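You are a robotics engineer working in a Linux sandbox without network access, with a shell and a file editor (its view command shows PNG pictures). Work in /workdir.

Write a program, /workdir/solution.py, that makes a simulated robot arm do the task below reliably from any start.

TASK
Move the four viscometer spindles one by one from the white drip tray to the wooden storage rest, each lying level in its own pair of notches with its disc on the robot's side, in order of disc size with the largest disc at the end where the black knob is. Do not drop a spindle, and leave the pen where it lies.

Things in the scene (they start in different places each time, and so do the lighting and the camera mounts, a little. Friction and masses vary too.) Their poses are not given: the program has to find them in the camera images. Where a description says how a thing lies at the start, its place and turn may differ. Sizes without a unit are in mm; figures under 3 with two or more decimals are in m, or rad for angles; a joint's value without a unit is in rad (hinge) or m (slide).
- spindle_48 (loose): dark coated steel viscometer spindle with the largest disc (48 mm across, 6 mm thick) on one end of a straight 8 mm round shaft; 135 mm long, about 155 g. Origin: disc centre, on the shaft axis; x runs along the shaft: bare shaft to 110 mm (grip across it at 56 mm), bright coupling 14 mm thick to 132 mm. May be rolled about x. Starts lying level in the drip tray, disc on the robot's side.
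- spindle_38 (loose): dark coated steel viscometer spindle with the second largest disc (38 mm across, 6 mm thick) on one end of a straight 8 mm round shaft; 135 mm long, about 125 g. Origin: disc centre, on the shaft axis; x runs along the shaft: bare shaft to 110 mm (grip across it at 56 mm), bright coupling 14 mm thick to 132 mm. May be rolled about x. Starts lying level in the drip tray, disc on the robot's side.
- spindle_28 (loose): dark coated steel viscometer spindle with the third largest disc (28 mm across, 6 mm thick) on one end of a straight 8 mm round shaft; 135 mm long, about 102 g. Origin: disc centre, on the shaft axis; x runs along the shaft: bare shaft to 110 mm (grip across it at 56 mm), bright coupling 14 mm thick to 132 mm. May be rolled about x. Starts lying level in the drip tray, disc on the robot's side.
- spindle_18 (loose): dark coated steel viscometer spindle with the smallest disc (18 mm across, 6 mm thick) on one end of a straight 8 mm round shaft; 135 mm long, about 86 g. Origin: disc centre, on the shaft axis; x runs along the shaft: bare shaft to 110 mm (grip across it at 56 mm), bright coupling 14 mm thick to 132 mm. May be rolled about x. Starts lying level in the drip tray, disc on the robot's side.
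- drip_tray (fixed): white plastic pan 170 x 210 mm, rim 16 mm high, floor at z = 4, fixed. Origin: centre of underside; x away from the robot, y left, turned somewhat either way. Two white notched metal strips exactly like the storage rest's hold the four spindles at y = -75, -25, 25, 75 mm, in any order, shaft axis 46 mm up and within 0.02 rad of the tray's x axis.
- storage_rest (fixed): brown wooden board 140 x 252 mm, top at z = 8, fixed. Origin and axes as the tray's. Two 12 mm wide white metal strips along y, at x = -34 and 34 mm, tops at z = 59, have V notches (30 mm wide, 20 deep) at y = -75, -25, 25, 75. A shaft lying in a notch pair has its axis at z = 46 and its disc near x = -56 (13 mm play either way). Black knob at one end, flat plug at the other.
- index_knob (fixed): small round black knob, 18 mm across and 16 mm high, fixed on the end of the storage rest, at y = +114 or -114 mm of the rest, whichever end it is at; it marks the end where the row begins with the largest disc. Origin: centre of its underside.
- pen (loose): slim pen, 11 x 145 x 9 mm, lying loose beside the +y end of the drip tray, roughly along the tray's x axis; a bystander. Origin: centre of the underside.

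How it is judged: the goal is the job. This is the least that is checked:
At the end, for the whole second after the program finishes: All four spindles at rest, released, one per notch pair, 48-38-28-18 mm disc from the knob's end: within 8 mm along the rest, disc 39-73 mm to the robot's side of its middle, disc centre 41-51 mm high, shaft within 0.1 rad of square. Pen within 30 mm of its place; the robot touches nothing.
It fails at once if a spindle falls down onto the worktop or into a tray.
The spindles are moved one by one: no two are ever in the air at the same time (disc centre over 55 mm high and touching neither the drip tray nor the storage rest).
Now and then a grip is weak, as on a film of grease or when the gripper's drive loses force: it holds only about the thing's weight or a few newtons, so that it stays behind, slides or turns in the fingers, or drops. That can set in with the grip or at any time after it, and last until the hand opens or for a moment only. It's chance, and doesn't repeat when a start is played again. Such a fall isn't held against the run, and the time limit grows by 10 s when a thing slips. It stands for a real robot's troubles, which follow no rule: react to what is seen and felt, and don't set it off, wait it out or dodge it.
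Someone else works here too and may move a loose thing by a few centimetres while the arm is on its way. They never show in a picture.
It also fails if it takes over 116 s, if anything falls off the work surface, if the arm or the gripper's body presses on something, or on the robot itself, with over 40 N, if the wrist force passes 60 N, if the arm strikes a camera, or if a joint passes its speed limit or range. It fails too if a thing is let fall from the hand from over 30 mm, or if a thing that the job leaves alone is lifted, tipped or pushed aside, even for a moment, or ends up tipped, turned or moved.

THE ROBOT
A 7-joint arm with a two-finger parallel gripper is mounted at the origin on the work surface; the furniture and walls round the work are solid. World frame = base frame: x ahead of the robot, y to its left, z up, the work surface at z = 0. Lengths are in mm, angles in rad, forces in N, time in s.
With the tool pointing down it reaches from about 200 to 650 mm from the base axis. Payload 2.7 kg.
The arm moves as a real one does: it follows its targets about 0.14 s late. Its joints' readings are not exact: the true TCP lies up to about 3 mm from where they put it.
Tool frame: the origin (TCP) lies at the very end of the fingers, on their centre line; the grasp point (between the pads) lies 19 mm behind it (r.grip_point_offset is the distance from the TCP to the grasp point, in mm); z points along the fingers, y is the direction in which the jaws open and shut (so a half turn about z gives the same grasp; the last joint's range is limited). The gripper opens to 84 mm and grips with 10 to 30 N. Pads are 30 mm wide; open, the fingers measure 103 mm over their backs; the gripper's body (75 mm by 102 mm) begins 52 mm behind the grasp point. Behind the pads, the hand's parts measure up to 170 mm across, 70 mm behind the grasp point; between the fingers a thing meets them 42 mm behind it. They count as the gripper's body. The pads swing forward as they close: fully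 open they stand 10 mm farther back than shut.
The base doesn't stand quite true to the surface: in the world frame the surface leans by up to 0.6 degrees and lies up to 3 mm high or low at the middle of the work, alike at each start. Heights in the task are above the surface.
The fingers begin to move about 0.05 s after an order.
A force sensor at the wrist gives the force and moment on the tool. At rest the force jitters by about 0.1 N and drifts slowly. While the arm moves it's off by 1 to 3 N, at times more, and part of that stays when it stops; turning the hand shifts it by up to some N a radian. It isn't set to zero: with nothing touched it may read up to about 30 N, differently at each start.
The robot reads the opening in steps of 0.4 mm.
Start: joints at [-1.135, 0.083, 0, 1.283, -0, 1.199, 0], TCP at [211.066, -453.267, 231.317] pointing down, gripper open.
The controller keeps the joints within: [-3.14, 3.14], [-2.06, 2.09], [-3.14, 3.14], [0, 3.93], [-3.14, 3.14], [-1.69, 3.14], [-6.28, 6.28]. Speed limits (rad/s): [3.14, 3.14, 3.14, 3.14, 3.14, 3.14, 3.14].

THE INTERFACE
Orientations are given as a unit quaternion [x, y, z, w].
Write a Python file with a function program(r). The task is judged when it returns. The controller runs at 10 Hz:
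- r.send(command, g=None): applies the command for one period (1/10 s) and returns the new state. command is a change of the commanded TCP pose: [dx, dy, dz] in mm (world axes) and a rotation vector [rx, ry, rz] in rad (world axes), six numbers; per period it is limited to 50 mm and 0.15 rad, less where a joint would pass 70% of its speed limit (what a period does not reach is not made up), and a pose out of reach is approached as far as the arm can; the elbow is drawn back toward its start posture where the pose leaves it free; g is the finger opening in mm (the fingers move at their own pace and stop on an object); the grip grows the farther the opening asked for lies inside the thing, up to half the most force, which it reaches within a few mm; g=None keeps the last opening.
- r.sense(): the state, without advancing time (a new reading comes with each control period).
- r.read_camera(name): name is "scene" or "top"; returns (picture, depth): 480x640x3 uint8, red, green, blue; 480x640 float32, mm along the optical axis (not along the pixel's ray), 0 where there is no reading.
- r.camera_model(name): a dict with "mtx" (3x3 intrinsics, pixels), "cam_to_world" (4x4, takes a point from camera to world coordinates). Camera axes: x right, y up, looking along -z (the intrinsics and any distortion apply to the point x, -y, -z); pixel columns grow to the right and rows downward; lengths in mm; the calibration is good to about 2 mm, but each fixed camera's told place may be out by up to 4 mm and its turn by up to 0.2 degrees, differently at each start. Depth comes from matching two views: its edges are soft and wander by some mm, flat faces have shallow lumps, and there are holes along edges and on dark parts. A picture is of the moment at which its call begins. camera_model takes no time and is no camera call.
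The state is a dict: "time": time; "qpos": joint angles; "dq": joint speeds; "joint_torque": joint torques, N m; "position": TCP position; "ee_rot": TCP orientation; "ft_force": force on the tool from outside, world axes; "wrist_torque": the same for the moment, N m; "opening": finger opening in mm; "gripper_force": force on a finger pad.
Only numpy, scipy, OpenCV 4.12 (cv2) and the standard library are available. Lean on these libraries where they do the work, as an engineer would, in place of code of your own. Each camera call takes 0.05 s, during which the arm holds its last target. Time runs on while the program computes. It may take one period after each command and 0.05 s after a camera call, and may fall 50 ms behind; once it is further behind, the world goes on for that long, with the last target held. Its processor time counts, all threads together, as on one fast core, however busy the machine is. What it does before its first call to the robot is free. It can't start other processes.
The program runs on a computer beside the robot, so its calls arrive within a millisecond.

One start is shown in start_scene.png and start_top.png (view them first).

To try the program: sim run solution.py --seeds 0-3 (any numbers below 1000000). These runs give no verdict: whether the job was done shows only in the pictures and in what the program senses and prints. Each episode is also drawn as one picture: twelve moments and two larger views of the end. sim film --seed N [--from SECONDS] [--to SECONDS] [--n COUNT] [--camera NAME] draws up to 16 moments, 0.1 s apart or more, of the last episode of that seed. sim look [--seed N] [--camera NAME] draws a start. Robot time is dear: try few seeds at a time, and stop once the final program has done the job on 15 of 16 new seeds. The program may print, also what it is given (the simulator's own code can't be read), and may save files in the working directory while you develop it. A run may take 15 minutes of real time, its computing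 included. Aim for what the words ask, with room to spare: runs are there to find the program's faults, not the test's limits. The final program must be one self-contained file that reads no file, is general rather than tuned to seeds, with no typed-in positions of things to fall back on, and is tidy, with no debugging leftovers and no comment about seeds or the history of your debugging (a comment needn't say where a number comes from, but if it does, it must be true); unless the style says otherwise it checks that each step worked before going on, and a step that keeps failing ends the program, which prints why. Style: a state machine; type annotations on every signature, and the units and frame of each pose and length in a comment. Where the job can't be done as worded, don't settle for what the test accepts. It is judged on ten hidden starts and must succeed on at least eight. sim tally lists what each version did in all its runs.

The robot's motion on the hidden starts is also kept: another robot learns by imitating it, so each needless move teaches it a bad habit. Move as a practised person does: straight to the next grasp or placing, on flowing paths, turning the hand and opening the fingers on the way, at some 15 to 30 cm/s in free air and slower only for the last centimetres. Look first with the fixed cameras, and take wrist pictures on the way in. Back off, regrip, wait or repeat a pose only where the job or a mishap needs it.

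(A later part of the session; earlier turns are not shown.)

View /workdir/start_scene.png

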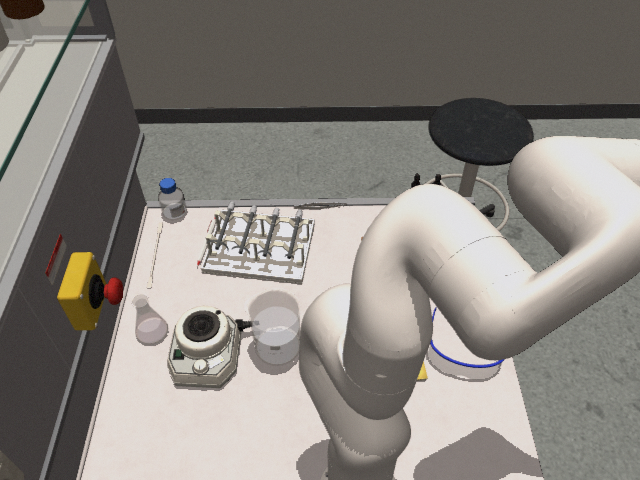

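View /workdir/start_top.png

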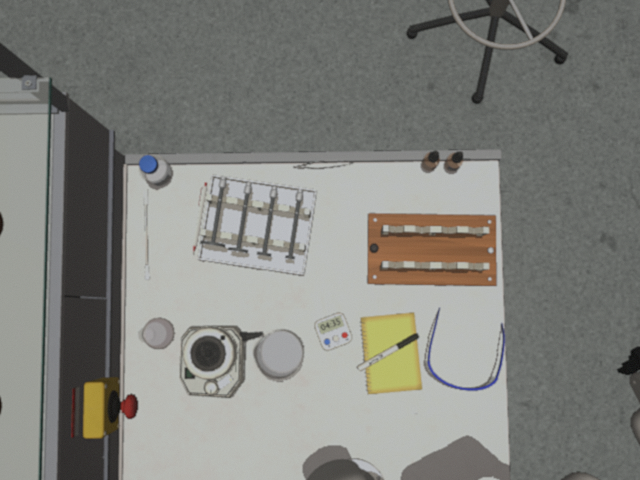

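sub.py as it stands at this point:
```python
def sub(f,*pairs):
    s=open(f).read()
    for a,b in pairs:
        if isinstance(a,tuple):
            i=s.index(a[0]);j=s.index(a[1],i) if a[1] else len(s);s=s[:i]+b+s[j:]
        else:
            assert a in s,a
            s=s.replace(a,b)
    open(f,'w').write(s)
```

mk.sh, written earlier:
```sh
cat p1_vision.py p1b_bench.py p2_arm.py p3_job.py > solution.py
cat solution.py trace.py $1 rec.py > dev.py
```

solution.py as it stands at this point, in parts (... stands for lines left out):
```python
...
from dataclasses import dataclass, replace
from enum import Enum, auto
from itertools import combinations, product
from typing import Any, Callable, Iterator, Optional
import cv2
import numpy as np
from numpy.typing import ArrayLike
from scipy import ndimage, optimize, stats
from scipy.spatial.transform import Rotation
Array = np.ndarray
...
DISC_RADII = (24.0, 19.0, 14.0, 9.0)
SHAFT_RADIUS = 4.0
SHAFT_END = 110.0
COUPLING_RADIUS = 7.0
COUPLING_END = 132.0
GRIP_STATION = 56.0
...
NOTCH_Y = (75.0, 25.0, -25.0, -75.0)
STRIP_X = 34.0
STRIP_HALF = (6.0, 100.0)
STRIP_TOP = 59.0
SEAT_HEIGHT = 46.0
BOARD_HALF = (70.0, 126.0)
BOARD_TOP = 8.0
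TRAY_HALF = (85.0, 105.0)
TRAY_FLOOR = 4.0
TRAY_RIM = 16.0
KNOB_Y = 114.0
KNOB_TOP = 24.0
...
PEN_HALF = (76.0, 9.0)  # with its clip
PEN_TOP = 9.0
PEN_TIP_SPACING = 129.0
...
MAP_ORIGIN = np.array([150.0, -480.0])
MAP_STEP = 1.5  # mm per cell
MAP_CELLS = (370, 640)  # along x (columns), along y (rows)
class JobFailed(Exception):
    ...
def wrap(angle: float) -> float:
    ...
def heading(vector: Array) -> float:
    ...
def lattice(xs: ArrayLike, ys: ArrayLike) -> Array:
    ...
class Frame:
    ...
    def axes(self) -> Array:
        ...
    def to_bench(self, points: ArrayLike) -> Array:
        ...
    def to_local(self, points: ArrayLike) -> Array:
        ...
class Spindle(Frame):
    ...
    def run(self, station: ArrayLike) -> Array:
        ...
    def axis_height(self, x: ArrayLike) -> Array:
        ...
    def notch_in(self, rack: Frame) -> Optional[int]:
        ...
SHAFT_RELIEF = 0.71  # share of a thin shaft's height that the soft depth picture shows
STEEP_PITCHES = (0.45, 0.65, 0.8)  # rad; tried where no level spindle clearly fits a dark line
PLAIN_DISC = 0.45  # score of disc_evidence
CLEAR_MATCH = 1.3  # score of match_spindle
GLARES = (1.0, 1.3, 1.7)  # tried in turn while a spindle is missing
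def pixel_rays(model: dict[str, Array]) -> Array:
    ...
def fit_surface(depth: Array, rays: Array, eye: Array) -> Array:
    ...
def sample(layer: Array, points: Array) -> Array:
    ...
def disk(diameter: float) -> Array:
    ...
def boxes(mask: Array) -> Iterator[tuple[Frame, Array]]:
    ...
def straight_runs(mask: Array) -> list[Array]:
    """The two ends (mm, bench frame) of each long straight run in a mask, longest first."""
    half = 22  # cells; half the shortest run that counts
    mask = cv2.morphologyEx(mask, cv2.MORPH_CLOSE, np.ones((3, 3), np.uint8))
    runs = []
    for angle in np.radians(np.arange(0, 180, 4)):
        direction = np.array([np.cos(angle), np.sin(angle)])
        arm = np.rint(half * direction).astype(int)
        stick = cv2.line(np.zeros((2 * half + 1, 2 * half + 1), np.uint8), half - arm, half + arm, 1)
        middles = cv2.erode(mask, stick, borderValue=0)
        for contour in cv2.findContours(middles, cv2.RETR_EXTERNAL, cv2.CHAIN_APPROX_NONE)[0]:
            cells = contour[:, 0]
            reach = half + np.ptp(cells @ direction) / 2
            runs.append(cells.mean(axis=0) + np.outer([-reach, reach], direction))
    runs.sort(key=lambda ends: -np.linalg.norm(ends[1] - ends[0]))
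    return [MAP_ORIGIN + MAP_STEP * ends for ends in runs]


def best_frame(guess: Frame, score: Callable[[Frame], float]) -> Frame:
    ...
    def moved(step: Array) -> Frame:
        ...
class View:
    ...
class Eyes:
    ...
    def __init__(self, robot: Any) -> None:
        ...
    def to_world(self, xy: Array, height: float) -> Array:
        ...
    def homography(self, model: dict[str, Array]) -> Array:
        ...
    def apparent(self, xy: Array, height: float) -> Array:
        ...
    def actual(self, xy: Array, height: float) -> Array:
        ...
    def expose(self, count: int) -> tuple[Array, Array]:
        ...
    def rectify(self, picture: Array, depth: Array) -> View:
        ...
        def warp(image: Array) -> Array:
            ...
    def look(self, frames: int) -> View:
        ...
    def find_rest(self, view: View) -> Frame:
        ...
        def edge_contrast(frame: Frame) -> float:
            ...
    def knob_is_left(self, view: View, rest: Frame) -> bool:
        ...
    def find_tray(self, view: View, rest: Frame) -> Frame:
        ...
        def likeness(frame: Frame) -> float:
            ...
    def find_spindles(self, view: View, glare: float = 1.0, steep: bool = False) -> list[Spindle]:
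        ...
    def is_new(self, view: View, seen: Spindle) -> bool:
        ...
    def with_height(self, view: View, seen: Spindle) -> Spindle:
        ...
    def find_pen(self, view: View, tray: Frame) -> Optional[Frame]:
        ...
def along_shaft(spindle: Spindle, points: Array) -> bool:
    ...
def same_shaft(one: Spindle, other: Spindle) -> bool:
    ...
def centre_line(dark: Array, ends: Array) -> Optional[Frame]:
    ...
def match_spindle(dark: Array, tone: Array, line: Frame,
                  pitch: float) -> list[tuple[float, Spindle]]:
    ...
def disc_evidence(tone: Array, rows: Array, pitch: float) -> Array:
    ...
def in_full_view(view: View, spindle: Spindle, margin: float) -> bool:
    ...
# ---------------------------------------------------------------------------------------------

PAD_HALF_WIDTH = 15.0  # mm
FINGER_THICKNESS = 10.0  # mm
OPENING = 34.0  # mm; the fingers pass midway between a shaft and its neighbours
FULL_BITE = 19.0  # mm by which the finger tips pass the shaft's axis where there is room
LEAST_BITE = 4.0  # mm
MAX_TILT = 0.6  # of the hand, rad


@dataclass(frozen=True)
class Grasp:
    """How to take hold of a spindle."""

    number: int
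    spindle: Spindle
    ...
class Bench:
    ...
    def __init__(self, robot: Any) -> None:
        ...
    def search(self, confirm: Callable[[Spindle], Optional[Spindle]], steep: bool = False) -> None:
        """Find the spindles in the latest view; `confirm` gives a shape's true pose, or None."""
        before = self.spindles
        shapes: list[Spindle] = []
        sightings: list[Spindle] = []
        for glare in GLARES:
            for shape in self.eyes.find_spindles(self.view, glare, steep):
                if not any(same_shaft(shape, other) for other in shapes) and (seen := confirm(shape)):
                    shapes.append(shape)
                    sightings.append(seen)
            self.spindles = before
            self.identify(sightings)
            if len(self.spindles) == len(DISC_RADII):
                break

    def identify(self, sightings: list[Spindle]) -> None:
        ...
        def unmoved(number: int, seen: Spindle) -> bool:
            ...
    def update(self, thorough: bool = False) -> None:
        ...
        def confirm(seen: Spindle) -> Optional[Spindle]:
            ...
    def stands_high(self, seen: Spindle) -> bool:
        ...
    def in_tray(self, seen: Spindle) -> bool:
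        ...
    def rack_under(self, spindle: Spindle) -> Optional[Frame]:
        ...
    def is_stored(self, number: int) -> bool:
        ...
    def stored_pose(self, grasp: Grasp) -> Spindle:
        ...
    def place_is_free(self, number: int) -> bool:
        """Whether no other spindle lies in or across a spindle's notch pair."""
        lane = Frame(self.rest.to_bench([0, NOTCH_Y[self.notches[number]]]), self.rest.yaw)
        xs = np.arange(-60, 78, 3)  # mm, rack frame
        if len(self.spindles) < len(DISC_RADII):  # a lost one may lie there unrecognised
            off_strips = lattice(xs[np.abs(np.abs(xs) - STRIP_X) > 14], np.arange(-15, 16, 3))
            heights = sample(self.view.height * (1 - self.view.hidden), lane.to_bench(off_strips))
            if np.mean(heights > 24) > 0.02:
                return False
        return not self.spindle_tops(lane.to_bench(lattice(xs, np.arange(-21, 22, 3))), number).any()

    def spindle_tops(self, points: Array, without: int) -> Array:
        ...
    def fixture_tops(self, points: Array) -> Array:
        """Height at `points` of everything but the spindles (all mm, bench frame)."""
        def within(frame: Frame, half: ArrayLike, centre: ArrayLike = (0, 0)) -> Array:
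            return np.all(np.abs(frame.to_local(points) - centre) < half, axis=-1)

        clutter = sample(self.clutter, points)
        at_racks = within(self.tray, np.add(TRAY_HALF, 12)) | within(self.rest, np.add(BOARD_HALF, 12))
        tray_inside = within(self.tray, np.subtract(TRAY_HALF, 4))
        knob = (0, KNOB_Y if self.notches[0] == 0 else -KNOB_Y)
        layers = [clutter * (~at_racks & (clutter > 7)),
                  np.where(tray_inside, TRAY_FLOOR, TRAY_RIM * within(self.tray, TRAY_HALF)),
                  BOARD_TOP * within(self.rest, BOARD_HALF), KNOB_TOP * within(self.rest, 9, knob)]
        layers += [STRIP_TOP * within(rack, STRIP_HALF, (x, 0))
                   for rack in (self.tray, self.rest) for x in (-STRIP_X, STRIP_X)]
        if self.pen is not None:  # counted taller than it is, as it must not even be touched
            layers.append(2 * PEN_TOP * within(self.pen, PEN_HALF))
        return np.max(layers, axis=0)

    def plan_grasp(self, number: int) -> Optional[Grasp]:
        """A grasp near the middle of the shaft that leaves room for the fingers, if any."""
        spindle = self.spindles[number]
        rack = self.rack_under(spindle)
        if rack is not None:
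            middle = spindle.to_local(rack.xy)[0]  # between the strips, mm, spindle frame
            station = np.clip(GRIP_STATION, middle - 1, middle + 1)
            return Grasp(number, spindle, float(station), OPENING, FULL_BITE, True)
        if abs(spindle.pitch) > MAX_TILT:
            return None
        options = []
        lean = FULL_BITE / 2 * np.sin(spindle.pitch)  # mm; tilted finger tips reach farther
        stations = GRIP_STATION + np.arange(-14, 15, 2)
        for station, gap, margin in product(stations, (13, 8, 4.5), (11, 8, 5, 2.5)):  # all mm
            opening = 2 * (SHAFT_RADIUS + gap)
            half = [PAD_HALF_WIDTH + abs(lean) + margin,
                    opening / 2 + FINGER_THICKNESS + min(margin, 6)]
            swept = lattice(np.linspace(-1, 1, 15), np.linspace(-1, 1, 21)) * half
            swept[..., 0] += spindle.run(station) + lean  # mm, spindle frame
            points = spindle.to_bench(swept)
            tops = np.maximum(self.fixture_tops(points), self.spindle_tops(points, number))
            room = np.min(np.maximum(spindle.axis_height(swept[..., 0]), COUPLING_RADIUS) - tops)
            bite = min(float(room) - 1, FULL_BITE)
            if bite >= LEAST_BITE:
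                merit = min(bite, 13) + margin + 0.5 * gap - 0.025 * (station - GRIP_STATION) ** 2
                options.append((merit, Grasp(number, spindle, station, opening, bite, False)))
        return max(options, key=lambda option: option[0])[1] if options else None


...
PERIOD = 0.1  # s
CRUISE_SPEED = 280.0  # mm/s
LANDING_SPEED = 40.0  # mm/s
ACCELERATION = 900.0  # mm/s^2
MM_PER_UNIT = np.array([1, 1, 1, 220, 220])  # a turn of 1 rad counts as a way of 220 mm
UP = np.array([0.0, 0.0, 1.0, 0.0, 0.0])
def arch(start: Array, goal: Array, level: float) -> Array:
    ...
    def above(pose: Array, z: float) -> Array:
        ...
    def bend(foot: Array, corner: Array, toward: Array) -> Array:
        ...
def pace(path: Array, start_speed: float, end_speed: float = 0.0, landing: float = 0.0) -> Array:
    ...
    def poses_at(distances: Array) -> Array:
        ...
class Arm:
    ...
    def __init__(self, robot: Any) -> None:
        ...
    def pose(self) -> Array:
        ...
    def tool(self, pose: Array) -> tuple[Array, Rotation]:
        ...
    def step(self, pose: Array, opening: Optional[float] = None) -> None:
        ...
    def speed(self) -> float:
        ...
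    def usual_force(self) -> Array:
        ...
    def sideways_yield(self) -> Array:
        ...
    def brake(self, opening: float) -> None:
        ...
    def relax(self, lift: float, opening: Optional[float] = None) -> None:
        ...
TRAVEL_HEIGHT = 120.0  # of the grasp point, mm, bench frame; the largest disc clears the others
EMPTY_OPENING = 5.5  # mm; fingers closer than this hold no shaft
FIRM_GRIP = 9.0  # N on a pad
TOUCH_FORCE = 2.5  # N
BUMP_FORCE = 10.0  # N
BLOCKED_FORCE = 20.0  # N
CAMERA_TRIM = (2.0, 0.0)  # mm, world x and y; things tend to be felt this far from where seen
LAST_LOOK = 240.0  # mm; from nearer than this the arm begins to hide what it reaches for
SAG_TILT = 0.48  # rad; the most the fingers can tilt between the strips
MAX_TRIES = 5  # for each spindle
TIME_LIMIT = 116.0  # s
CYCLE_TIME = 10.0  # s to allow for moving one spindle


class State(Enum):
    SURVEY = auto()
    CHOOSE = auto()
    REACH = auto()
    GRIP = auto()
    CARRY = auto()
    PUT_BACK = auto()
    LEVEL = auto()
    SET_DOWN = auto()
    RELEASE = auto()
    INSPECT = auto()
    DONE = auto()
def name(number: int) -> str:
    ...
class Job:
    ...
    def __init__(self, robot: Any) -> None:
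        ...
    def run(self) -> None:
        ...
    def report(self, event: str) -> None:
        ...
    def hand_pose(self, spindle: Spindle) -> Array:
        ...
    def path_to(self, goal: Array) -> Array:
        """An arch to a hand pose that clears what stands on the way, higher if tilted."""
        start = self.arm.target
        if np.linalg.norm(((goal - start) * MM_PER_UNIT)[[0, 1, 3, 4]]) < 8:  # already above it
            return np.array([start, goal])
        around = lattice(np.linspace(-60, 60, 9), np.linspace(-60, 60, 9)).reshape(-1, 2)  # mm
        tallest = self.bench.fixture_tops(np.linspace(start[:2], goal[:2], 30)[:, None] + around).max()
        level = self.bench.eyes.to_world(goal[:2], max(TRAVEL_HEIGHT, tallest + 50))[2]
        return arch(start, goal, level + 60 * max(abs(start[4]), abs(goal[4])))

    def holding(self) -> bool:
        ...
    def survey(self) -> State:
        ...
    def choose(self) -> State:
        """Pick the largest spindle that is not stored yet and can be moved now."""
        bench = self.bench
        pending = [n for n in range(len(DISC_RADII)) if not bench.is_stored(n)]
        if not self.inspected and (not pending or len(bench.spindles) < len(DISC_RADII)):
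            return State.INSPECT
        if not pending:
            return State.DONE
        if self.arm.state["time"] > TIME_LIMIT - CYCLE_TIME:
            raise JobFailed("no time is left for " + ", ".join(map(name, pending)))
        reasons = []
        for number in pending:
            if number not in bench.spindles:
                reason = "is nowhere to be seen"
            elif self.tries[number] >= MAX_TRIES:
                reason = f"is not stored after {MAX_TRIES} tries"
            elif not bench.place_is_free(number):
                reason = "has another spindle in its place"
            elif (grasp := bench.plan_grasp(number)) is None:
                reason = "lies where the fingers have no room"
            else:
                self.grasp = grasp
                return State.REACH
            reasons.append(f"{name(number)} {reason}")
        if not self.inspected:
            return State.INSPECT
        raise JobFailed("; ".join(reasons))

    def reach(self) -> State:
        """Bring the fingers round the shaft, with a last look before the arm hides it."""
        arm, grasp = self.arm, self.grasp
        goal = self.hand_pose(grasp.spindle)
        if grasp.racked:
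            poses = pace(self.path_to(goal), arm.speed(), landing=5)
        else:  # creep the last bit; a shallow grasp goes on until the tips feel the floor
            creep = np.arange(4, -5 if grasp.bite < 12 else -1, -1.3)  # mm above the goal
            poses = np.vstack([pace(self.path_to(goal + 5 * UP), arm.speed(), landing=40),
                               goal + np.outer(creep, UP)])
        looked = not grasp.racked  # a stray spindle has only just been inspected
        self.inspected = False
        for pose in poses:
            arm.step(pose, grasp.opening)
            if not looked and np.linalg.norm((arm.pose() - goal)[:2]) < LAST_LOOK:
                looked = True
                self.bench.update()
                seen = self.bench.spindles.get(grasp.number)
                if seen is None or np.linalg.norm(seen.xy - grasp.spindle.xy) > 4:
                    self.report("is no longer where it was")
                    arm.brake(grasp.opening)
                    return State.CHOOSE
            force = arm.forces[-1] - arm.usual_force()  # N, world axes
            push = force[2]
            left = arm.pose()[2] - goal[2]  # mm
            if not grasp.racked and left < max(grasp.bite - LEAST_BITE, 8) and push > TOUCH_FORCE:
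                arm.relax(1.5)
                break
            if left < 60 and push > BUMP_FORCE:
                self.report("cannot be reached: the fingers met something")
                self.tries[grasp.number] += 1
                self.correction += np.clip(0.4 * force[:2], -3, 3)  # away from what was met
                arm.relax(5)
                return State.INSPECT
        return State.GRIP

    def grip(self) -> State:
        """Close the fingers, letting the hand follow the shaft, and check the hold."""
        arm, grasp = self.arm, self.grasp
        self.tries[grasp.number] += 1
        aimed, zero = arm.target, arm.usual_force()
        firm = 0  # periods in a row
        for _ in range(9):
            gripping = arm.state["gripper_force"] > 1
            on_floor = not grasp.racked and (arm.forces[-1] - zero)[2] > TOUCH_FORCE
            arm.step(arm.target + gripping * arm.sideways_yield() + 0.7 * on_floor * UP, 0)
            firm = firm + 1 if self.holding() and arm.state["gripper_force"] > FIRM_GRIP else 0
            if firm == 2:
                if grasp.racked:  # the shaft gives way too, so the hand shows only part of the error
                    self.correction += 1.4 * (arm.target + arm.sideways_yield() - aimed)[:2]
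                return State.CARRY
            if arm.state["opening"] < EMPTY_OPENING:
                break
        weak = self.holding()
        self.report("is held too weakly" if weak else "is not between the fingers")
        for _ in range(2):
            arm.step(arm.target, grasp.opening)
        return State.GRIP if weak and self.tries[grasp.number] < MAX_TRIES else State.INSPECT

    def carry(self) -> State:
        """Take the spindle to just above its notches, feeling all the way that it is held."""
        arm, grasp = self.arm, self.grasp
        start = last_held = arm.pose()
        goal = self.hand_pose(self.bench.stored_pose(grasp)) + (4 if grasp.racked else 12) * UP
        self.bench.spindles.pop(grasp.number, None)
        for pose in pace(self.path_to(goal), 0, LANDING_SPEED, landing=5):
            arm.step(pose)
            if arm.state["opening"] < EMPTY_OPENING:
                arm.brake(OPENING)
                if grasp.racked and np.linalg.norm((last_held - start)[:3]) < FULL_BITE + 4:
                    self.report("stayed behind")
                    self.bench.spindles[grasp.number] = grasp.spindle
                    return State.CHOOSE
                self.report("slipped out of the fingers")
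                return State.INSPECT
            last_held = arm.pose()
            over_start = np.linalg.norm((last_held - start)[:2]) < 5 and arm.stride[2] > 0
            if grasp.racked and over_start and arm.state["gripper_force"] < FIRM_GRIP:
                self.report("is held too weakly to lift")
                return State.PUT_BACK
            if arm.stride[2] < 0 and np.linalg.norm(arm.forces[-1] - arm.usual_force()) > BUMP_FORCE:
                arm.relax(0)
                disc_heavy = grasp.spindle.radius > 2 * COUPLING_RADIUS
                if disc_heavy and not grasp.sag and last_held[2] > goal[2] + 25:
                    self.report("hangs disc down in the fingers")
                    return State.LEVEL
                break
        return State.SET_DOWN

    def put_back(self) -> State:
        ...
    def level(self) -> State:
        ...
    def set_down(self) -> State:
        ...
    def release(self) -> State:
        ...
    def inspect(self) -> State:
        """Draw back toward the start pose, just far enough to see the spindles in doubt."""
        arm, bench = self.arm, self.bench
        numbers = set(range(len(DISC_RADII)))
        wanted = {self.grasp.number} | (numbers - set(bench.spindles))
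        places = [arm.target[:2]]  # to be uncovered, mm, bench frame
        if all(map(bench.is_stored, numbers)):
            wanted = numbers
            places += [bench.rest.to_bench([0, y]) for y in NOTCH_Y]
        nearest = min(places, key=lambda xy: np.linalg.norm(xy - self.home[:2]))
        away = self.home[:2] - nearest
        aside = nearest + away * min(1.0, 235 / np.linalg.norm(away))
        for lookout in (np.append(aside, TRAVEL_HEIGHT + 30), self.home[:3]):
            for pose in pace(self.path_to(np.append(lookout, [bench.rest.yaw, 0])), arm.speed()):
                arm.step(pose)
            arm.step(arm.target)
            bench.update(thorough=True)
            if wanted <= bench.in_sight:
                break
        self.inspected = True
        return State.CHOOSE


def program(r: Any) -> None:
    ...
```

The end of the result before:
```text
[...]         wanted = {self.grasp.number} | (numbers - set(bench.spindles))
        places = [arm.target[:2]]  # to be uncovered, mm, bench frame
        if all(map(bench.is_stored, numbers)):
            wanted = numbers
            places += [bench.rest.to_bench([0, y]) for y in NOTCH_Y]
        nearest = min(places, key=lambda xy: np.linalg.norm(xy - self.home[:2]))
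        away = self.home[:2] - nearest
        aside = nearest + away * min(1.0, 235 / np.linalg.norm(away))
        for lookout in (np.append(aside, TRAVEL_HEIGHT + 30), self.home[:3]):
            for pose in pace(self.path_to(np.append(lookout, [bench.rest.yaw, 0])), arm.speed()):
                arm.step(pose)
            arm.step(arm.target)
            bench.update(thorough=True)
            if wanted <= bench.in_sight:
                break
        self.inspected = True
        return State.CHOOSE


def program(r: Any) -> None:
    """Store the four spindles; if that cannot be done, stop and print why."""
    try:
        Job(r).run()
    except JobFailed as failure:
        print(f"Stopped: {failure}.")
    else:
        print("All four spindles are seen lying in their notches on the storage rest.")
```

```bash
cd /workdir; python3 - <<'E'
from sub import sub
sub('p1_vision.py',("        stick = cv2.line(np.zeros((2 * half + 1, 2 * half + 1), np.uint8), half - arm, half + arm, 1)","        stick = np.zeros((2 * half + 1, 2 * half + 1), np.uint8)\n        cv2.line(stick, half - arm, half + arm, 1)"))
sub('p1b_bench.py',
("                if not any(same_shaft(shape, other) for other in shapes) and (seen := confirm(shape)):","                repeated = any(same_shaft(shape, other) for other in shapes)\n                if not repeated and (seen := confirm(shape)):"),
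("        return not self.spindle_tops(lane.to_bench(lattice(xs, np.arange(-21, 22, 3))), number).any()","        needed = lane.to_bench(lattice(xs, np.arange(-21, 22, 3)))  # mm, bench frame\n        return not self.spindle_tops(needed, number).any()"),
("at_racks = within(self.tray, np.add(TRAY_HALF, 12)) | within(self.rest, np.add(BOARD_HALF, 12))","at_racks = (within(self.tray, np.add(TRAY_HALF, 12))\n                    | within(self.rest, np.add(BOARD_HALF, 12)))"),
("MAX_TILT = 0.6  # of the hand, rad\n","MAX_TILT = 0.6  # of the hand, rad\nREACH = (200.0, 650.0)  # mm from the base axis\n"),
("        if abs(spindle.pitch) > MAX_TILT:","        distance = np.linalg.norm(spindle.to_bench([GRIP_STATION, 0]))  # mm from the base axis\n        if abs(spindle.pitch) > MAX_TILT or not REACH[0] < distance < REACH[1]:"))
sub('p3_job.py',
("        tallest = self.bench.fixture_tops(np.linspace(start[:2], goal[:2], 30)[:, None] + around).max()","        corridor = np.linspace(start[:2], goal[:2], 30)[:, None] + around\n        tallest = self.bench.fixture_tops(corridor).max()  # mm, bench frame"),
("# the shaft gives way too, so the hand shows only part of the error","# the shaft yields too, so the hand shows only part of the error"),
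("            if arm.stride[2] < 0 and np.linalg.norm(arm.forces[-1] - arm.usual_force()) > BUMP_FORCE:","            force = arm.forces[-1] - arm.usual_force()  # N, world axes\n            if arm.stride[2] < 0 and np.linalg.norm(force) > BUMP_FORCE:"),
("away * min(1.0, 235 / np.linalg.norm(away))","away * LAST_LOOK / max(np.linalg.norm(away), LAST_LOOK)"),
("LAST_LOOK = 240.0  # mm; from nearer than this the arm begins to hide what it reaches for","LAST_LOOK = 240.0  # mm; with the hand nearer than this, the arm may hide a spindle"),
("LAST_LOOK","VIEW_DISTANCE"),
("rad; the most the fingers","rad; about the most the fingers"),
("lies where the fingers have no room","lies where the fingers cannot get at it"))
E
sh mk.sh h_drop.py; cp dev.py dev_drop.py; sim run dev_drop.py --seeds 41-42 | grep -v drawn; sim run solution.py --seeds 1000-1003
```

```text
seed 41: ran (27.89 s, 0.84 s of it while the program computed)
  peaks (forces smoothed over 0.04 s; joint_speed as a share of its limit): {'wrist_N': 5.9, 'joint_speed': 0.22}
  printed:
    data/r28294.pkl
    12.3 s: spindle_38 slipped out of the fingers
    corr [1.8 1.8] pen [ 14. 116.] notch 3 end {0: (-56.9, -73.5, 0.0, 0), 1: (-54.4, -23.7, 0.0, 1), 2: (-54.8, 25.9, 0.0, 2), 3: (-57.6, 75.4, -0.0, 3)}
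    All four spindles are seen lying in their notches on the storage rest.
seed 42: ran (47.88 s, 1.32 s of it while the program computed)
  peaks (forces smoothed over 0.04 s; joint_speed as a share of its limit): {'wrist_N': 10.88, 'joint_speed': 0.53}
  printed:
    data/r510.pkl
    5.6 s: spindle_48 slipped out of the fingers
      plan 0 [581. -98.] yaw -2.99 h 18.2 pitch 0.30 [-0.6  -0.6  -0.62  0.52] (52.0, 34.0, 19.0)
    24.0 s: spindle_28 is held too weakly to lift
      plan 0 [ 517. -156.] yaw -3.02 h 52.5 pitch -0.08 [1.02 0.21 0.16 0.19] (56.0, 34.0, 19.0)
    corr [1.7 4.4] pen [ -0. 116.] notch 3 end {0: (-53.1, -74.5, 0.01, 0), 1: (-56.1, -25.3, 0.02, 1), 2: (-54.2, 25.7, 0.0, 2), 3: (-58.0, 75.3, 0.0, 3)}
    All four spindles are seen lying in their notches on the storage rest.
2 run
seed 1000: ran (23.85 s)
  peaks (forces smoothed over 0.04 s; joint_speed as a share of its limit): {'wrist_N': 7.95, 'joint_speed': 0.2}
  printed:
    All four spindles are seen lying in their notches on the storage rest.
seed 1001: ran (24.8 s, 0.05 s of it while the program computed)
  peaks (forces smoothed over 0.04 s; joint_speed as a share of its limit): {'wrist_N': 13.67, 'joint_speed': 0.22}
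  printed:
    All four spindles are seen lying in their notches on the storage rest.
seed 1002: ran (25.0 s)
  peaks (forces smoothed over 0.04 s; joint_speed as a share of its limit): {'wrist_N': 11.5, 'joint_speed': 0.22}
  printed:
    18.6 s: spindle_18 is held too weakly to lift
    All four spindles are seen lying in their notches on the storage rest.
seed 1003: ran (24.82 s, 0.27 s of it while the program computed)
  peaks (forces smoothed over 0.04 s; joint_speed as a share of its limit): {'wrist_N': 9.04, 'joint_speed': 0.21}
  printed:
    All four spindles are seen lying in their notches on the storage rest.
seed 1000 drawn, picture: /workdir/pics/film_59_1000.png
seed 1001 drawn, picture: /workdir/pics/film_59_1001.png
seed 1002 drawn, picture: /workdir/pics/film_59_1002.png
seed 1003 drawn, picture: /workdir/pics/film_59_1003.png
4 run
```

View /workdir/pics/film_59_1003.png

```bash
cd /workdir; md5sum solution.py; sim run solution.py --seeds 1004-1009 | grep -v drawn
```

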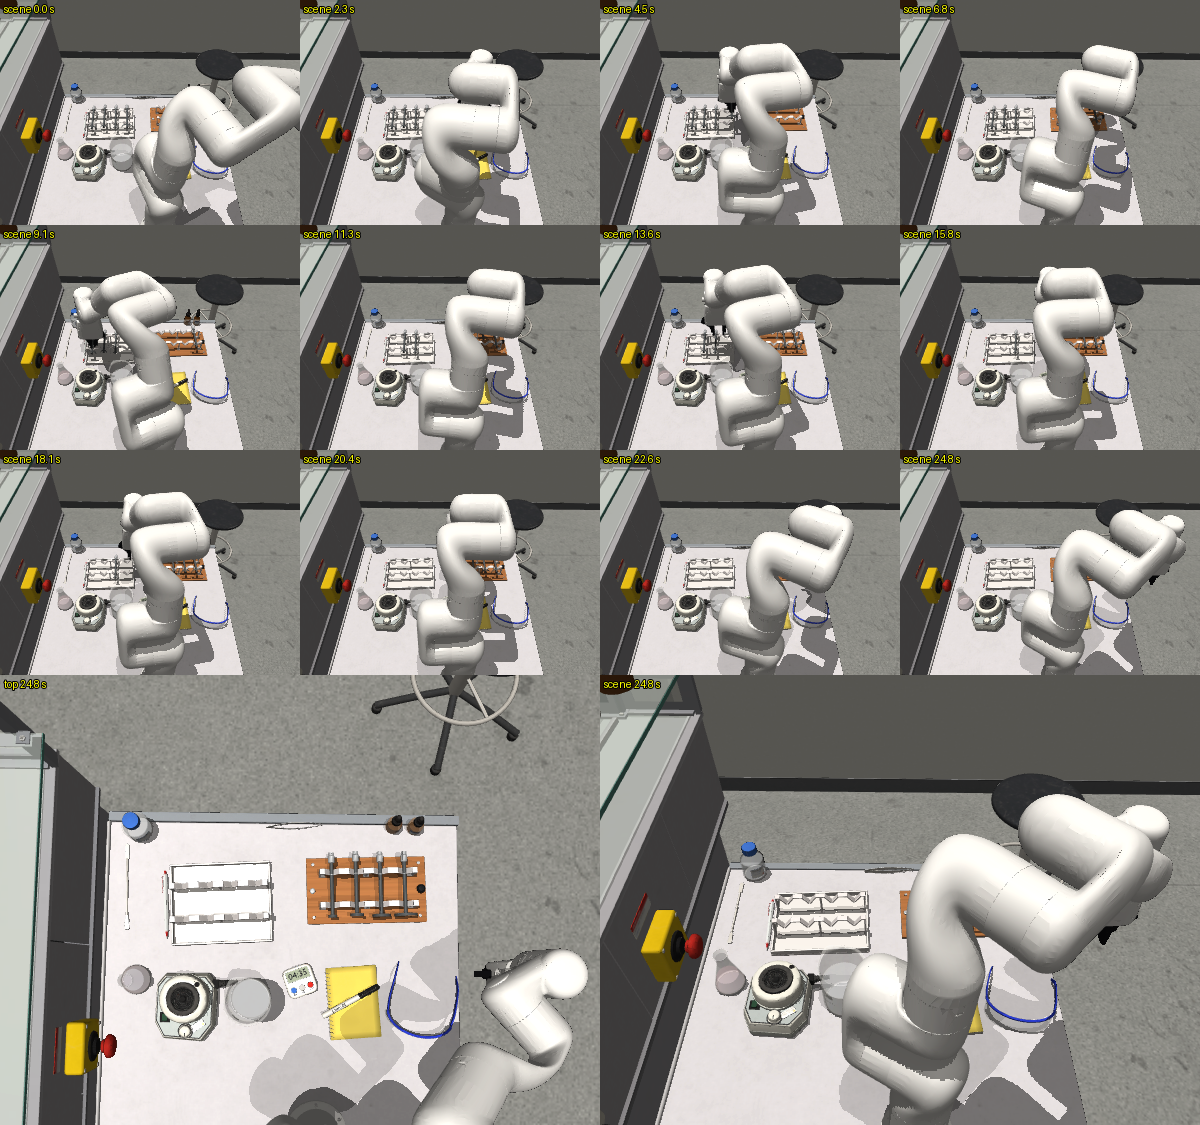

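```text
5a063044676301ad6d067cb8a6967e6f  solution.py
seed 1004: ran (24.7 s)
  peaks (forces smoothed over 0.04 s; joint_speed as a share of its limit): {'wrist_N': 12.55, 'joint_speed': 0.23}
  printed:
    13.2 s: spindle_28 is held too weakly to lift
    All four spindles are seen lying in their notches on the storage rest.
seed 1005: ran (25.2 s, 0.05 s of it while the program computed)
  peaks (forces smoothed over 0.04 s; joint_speed as a share of its limit): {'wrist_N': 11.31, 'joint_speed': 0.22}
  printed:
    All four spindles are seen lying in their notches on the storage rest.
seed 1006: ran (23.35 s)
  peaks (forces smoothed over 0.04 s; joint_speed as a share of its limit): {'wrist_N': 5.3, 'joint_speed': 0.2}
  printed:
    All four spindles are seen lying in their notches on the storage rest.
seed 1007: ran (24.36 s, 0.11 s of it while the program computed)
  peaks (forces smoothed over 0.04 s; joint_speed as a share of its limit): {'wrist_N': 10.05, 'joint_speed': 0.24}
  printed:
    All four spindles are seen lying in their notches on the storage rest.
seed 1008: ran (24.75 s)
  peaks (forces smoothed over 0.04 s; joint_speed as a share of its limit): {'wrist_N': 14.22, 'joint_speed': 0.31}
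  printed:
    All four spindles are seen lying in their notches on the storage rest.
seed 1009: ran (25.25 s)
  peaks (forces smoothed over 0.04 s; joint_speed as a share of its limit): {'wrist_N': 9.61, 'joint_speed': 0.25}
  printed:
    All four spindles are seen lying in their notches on the storage rest.
6 run
```

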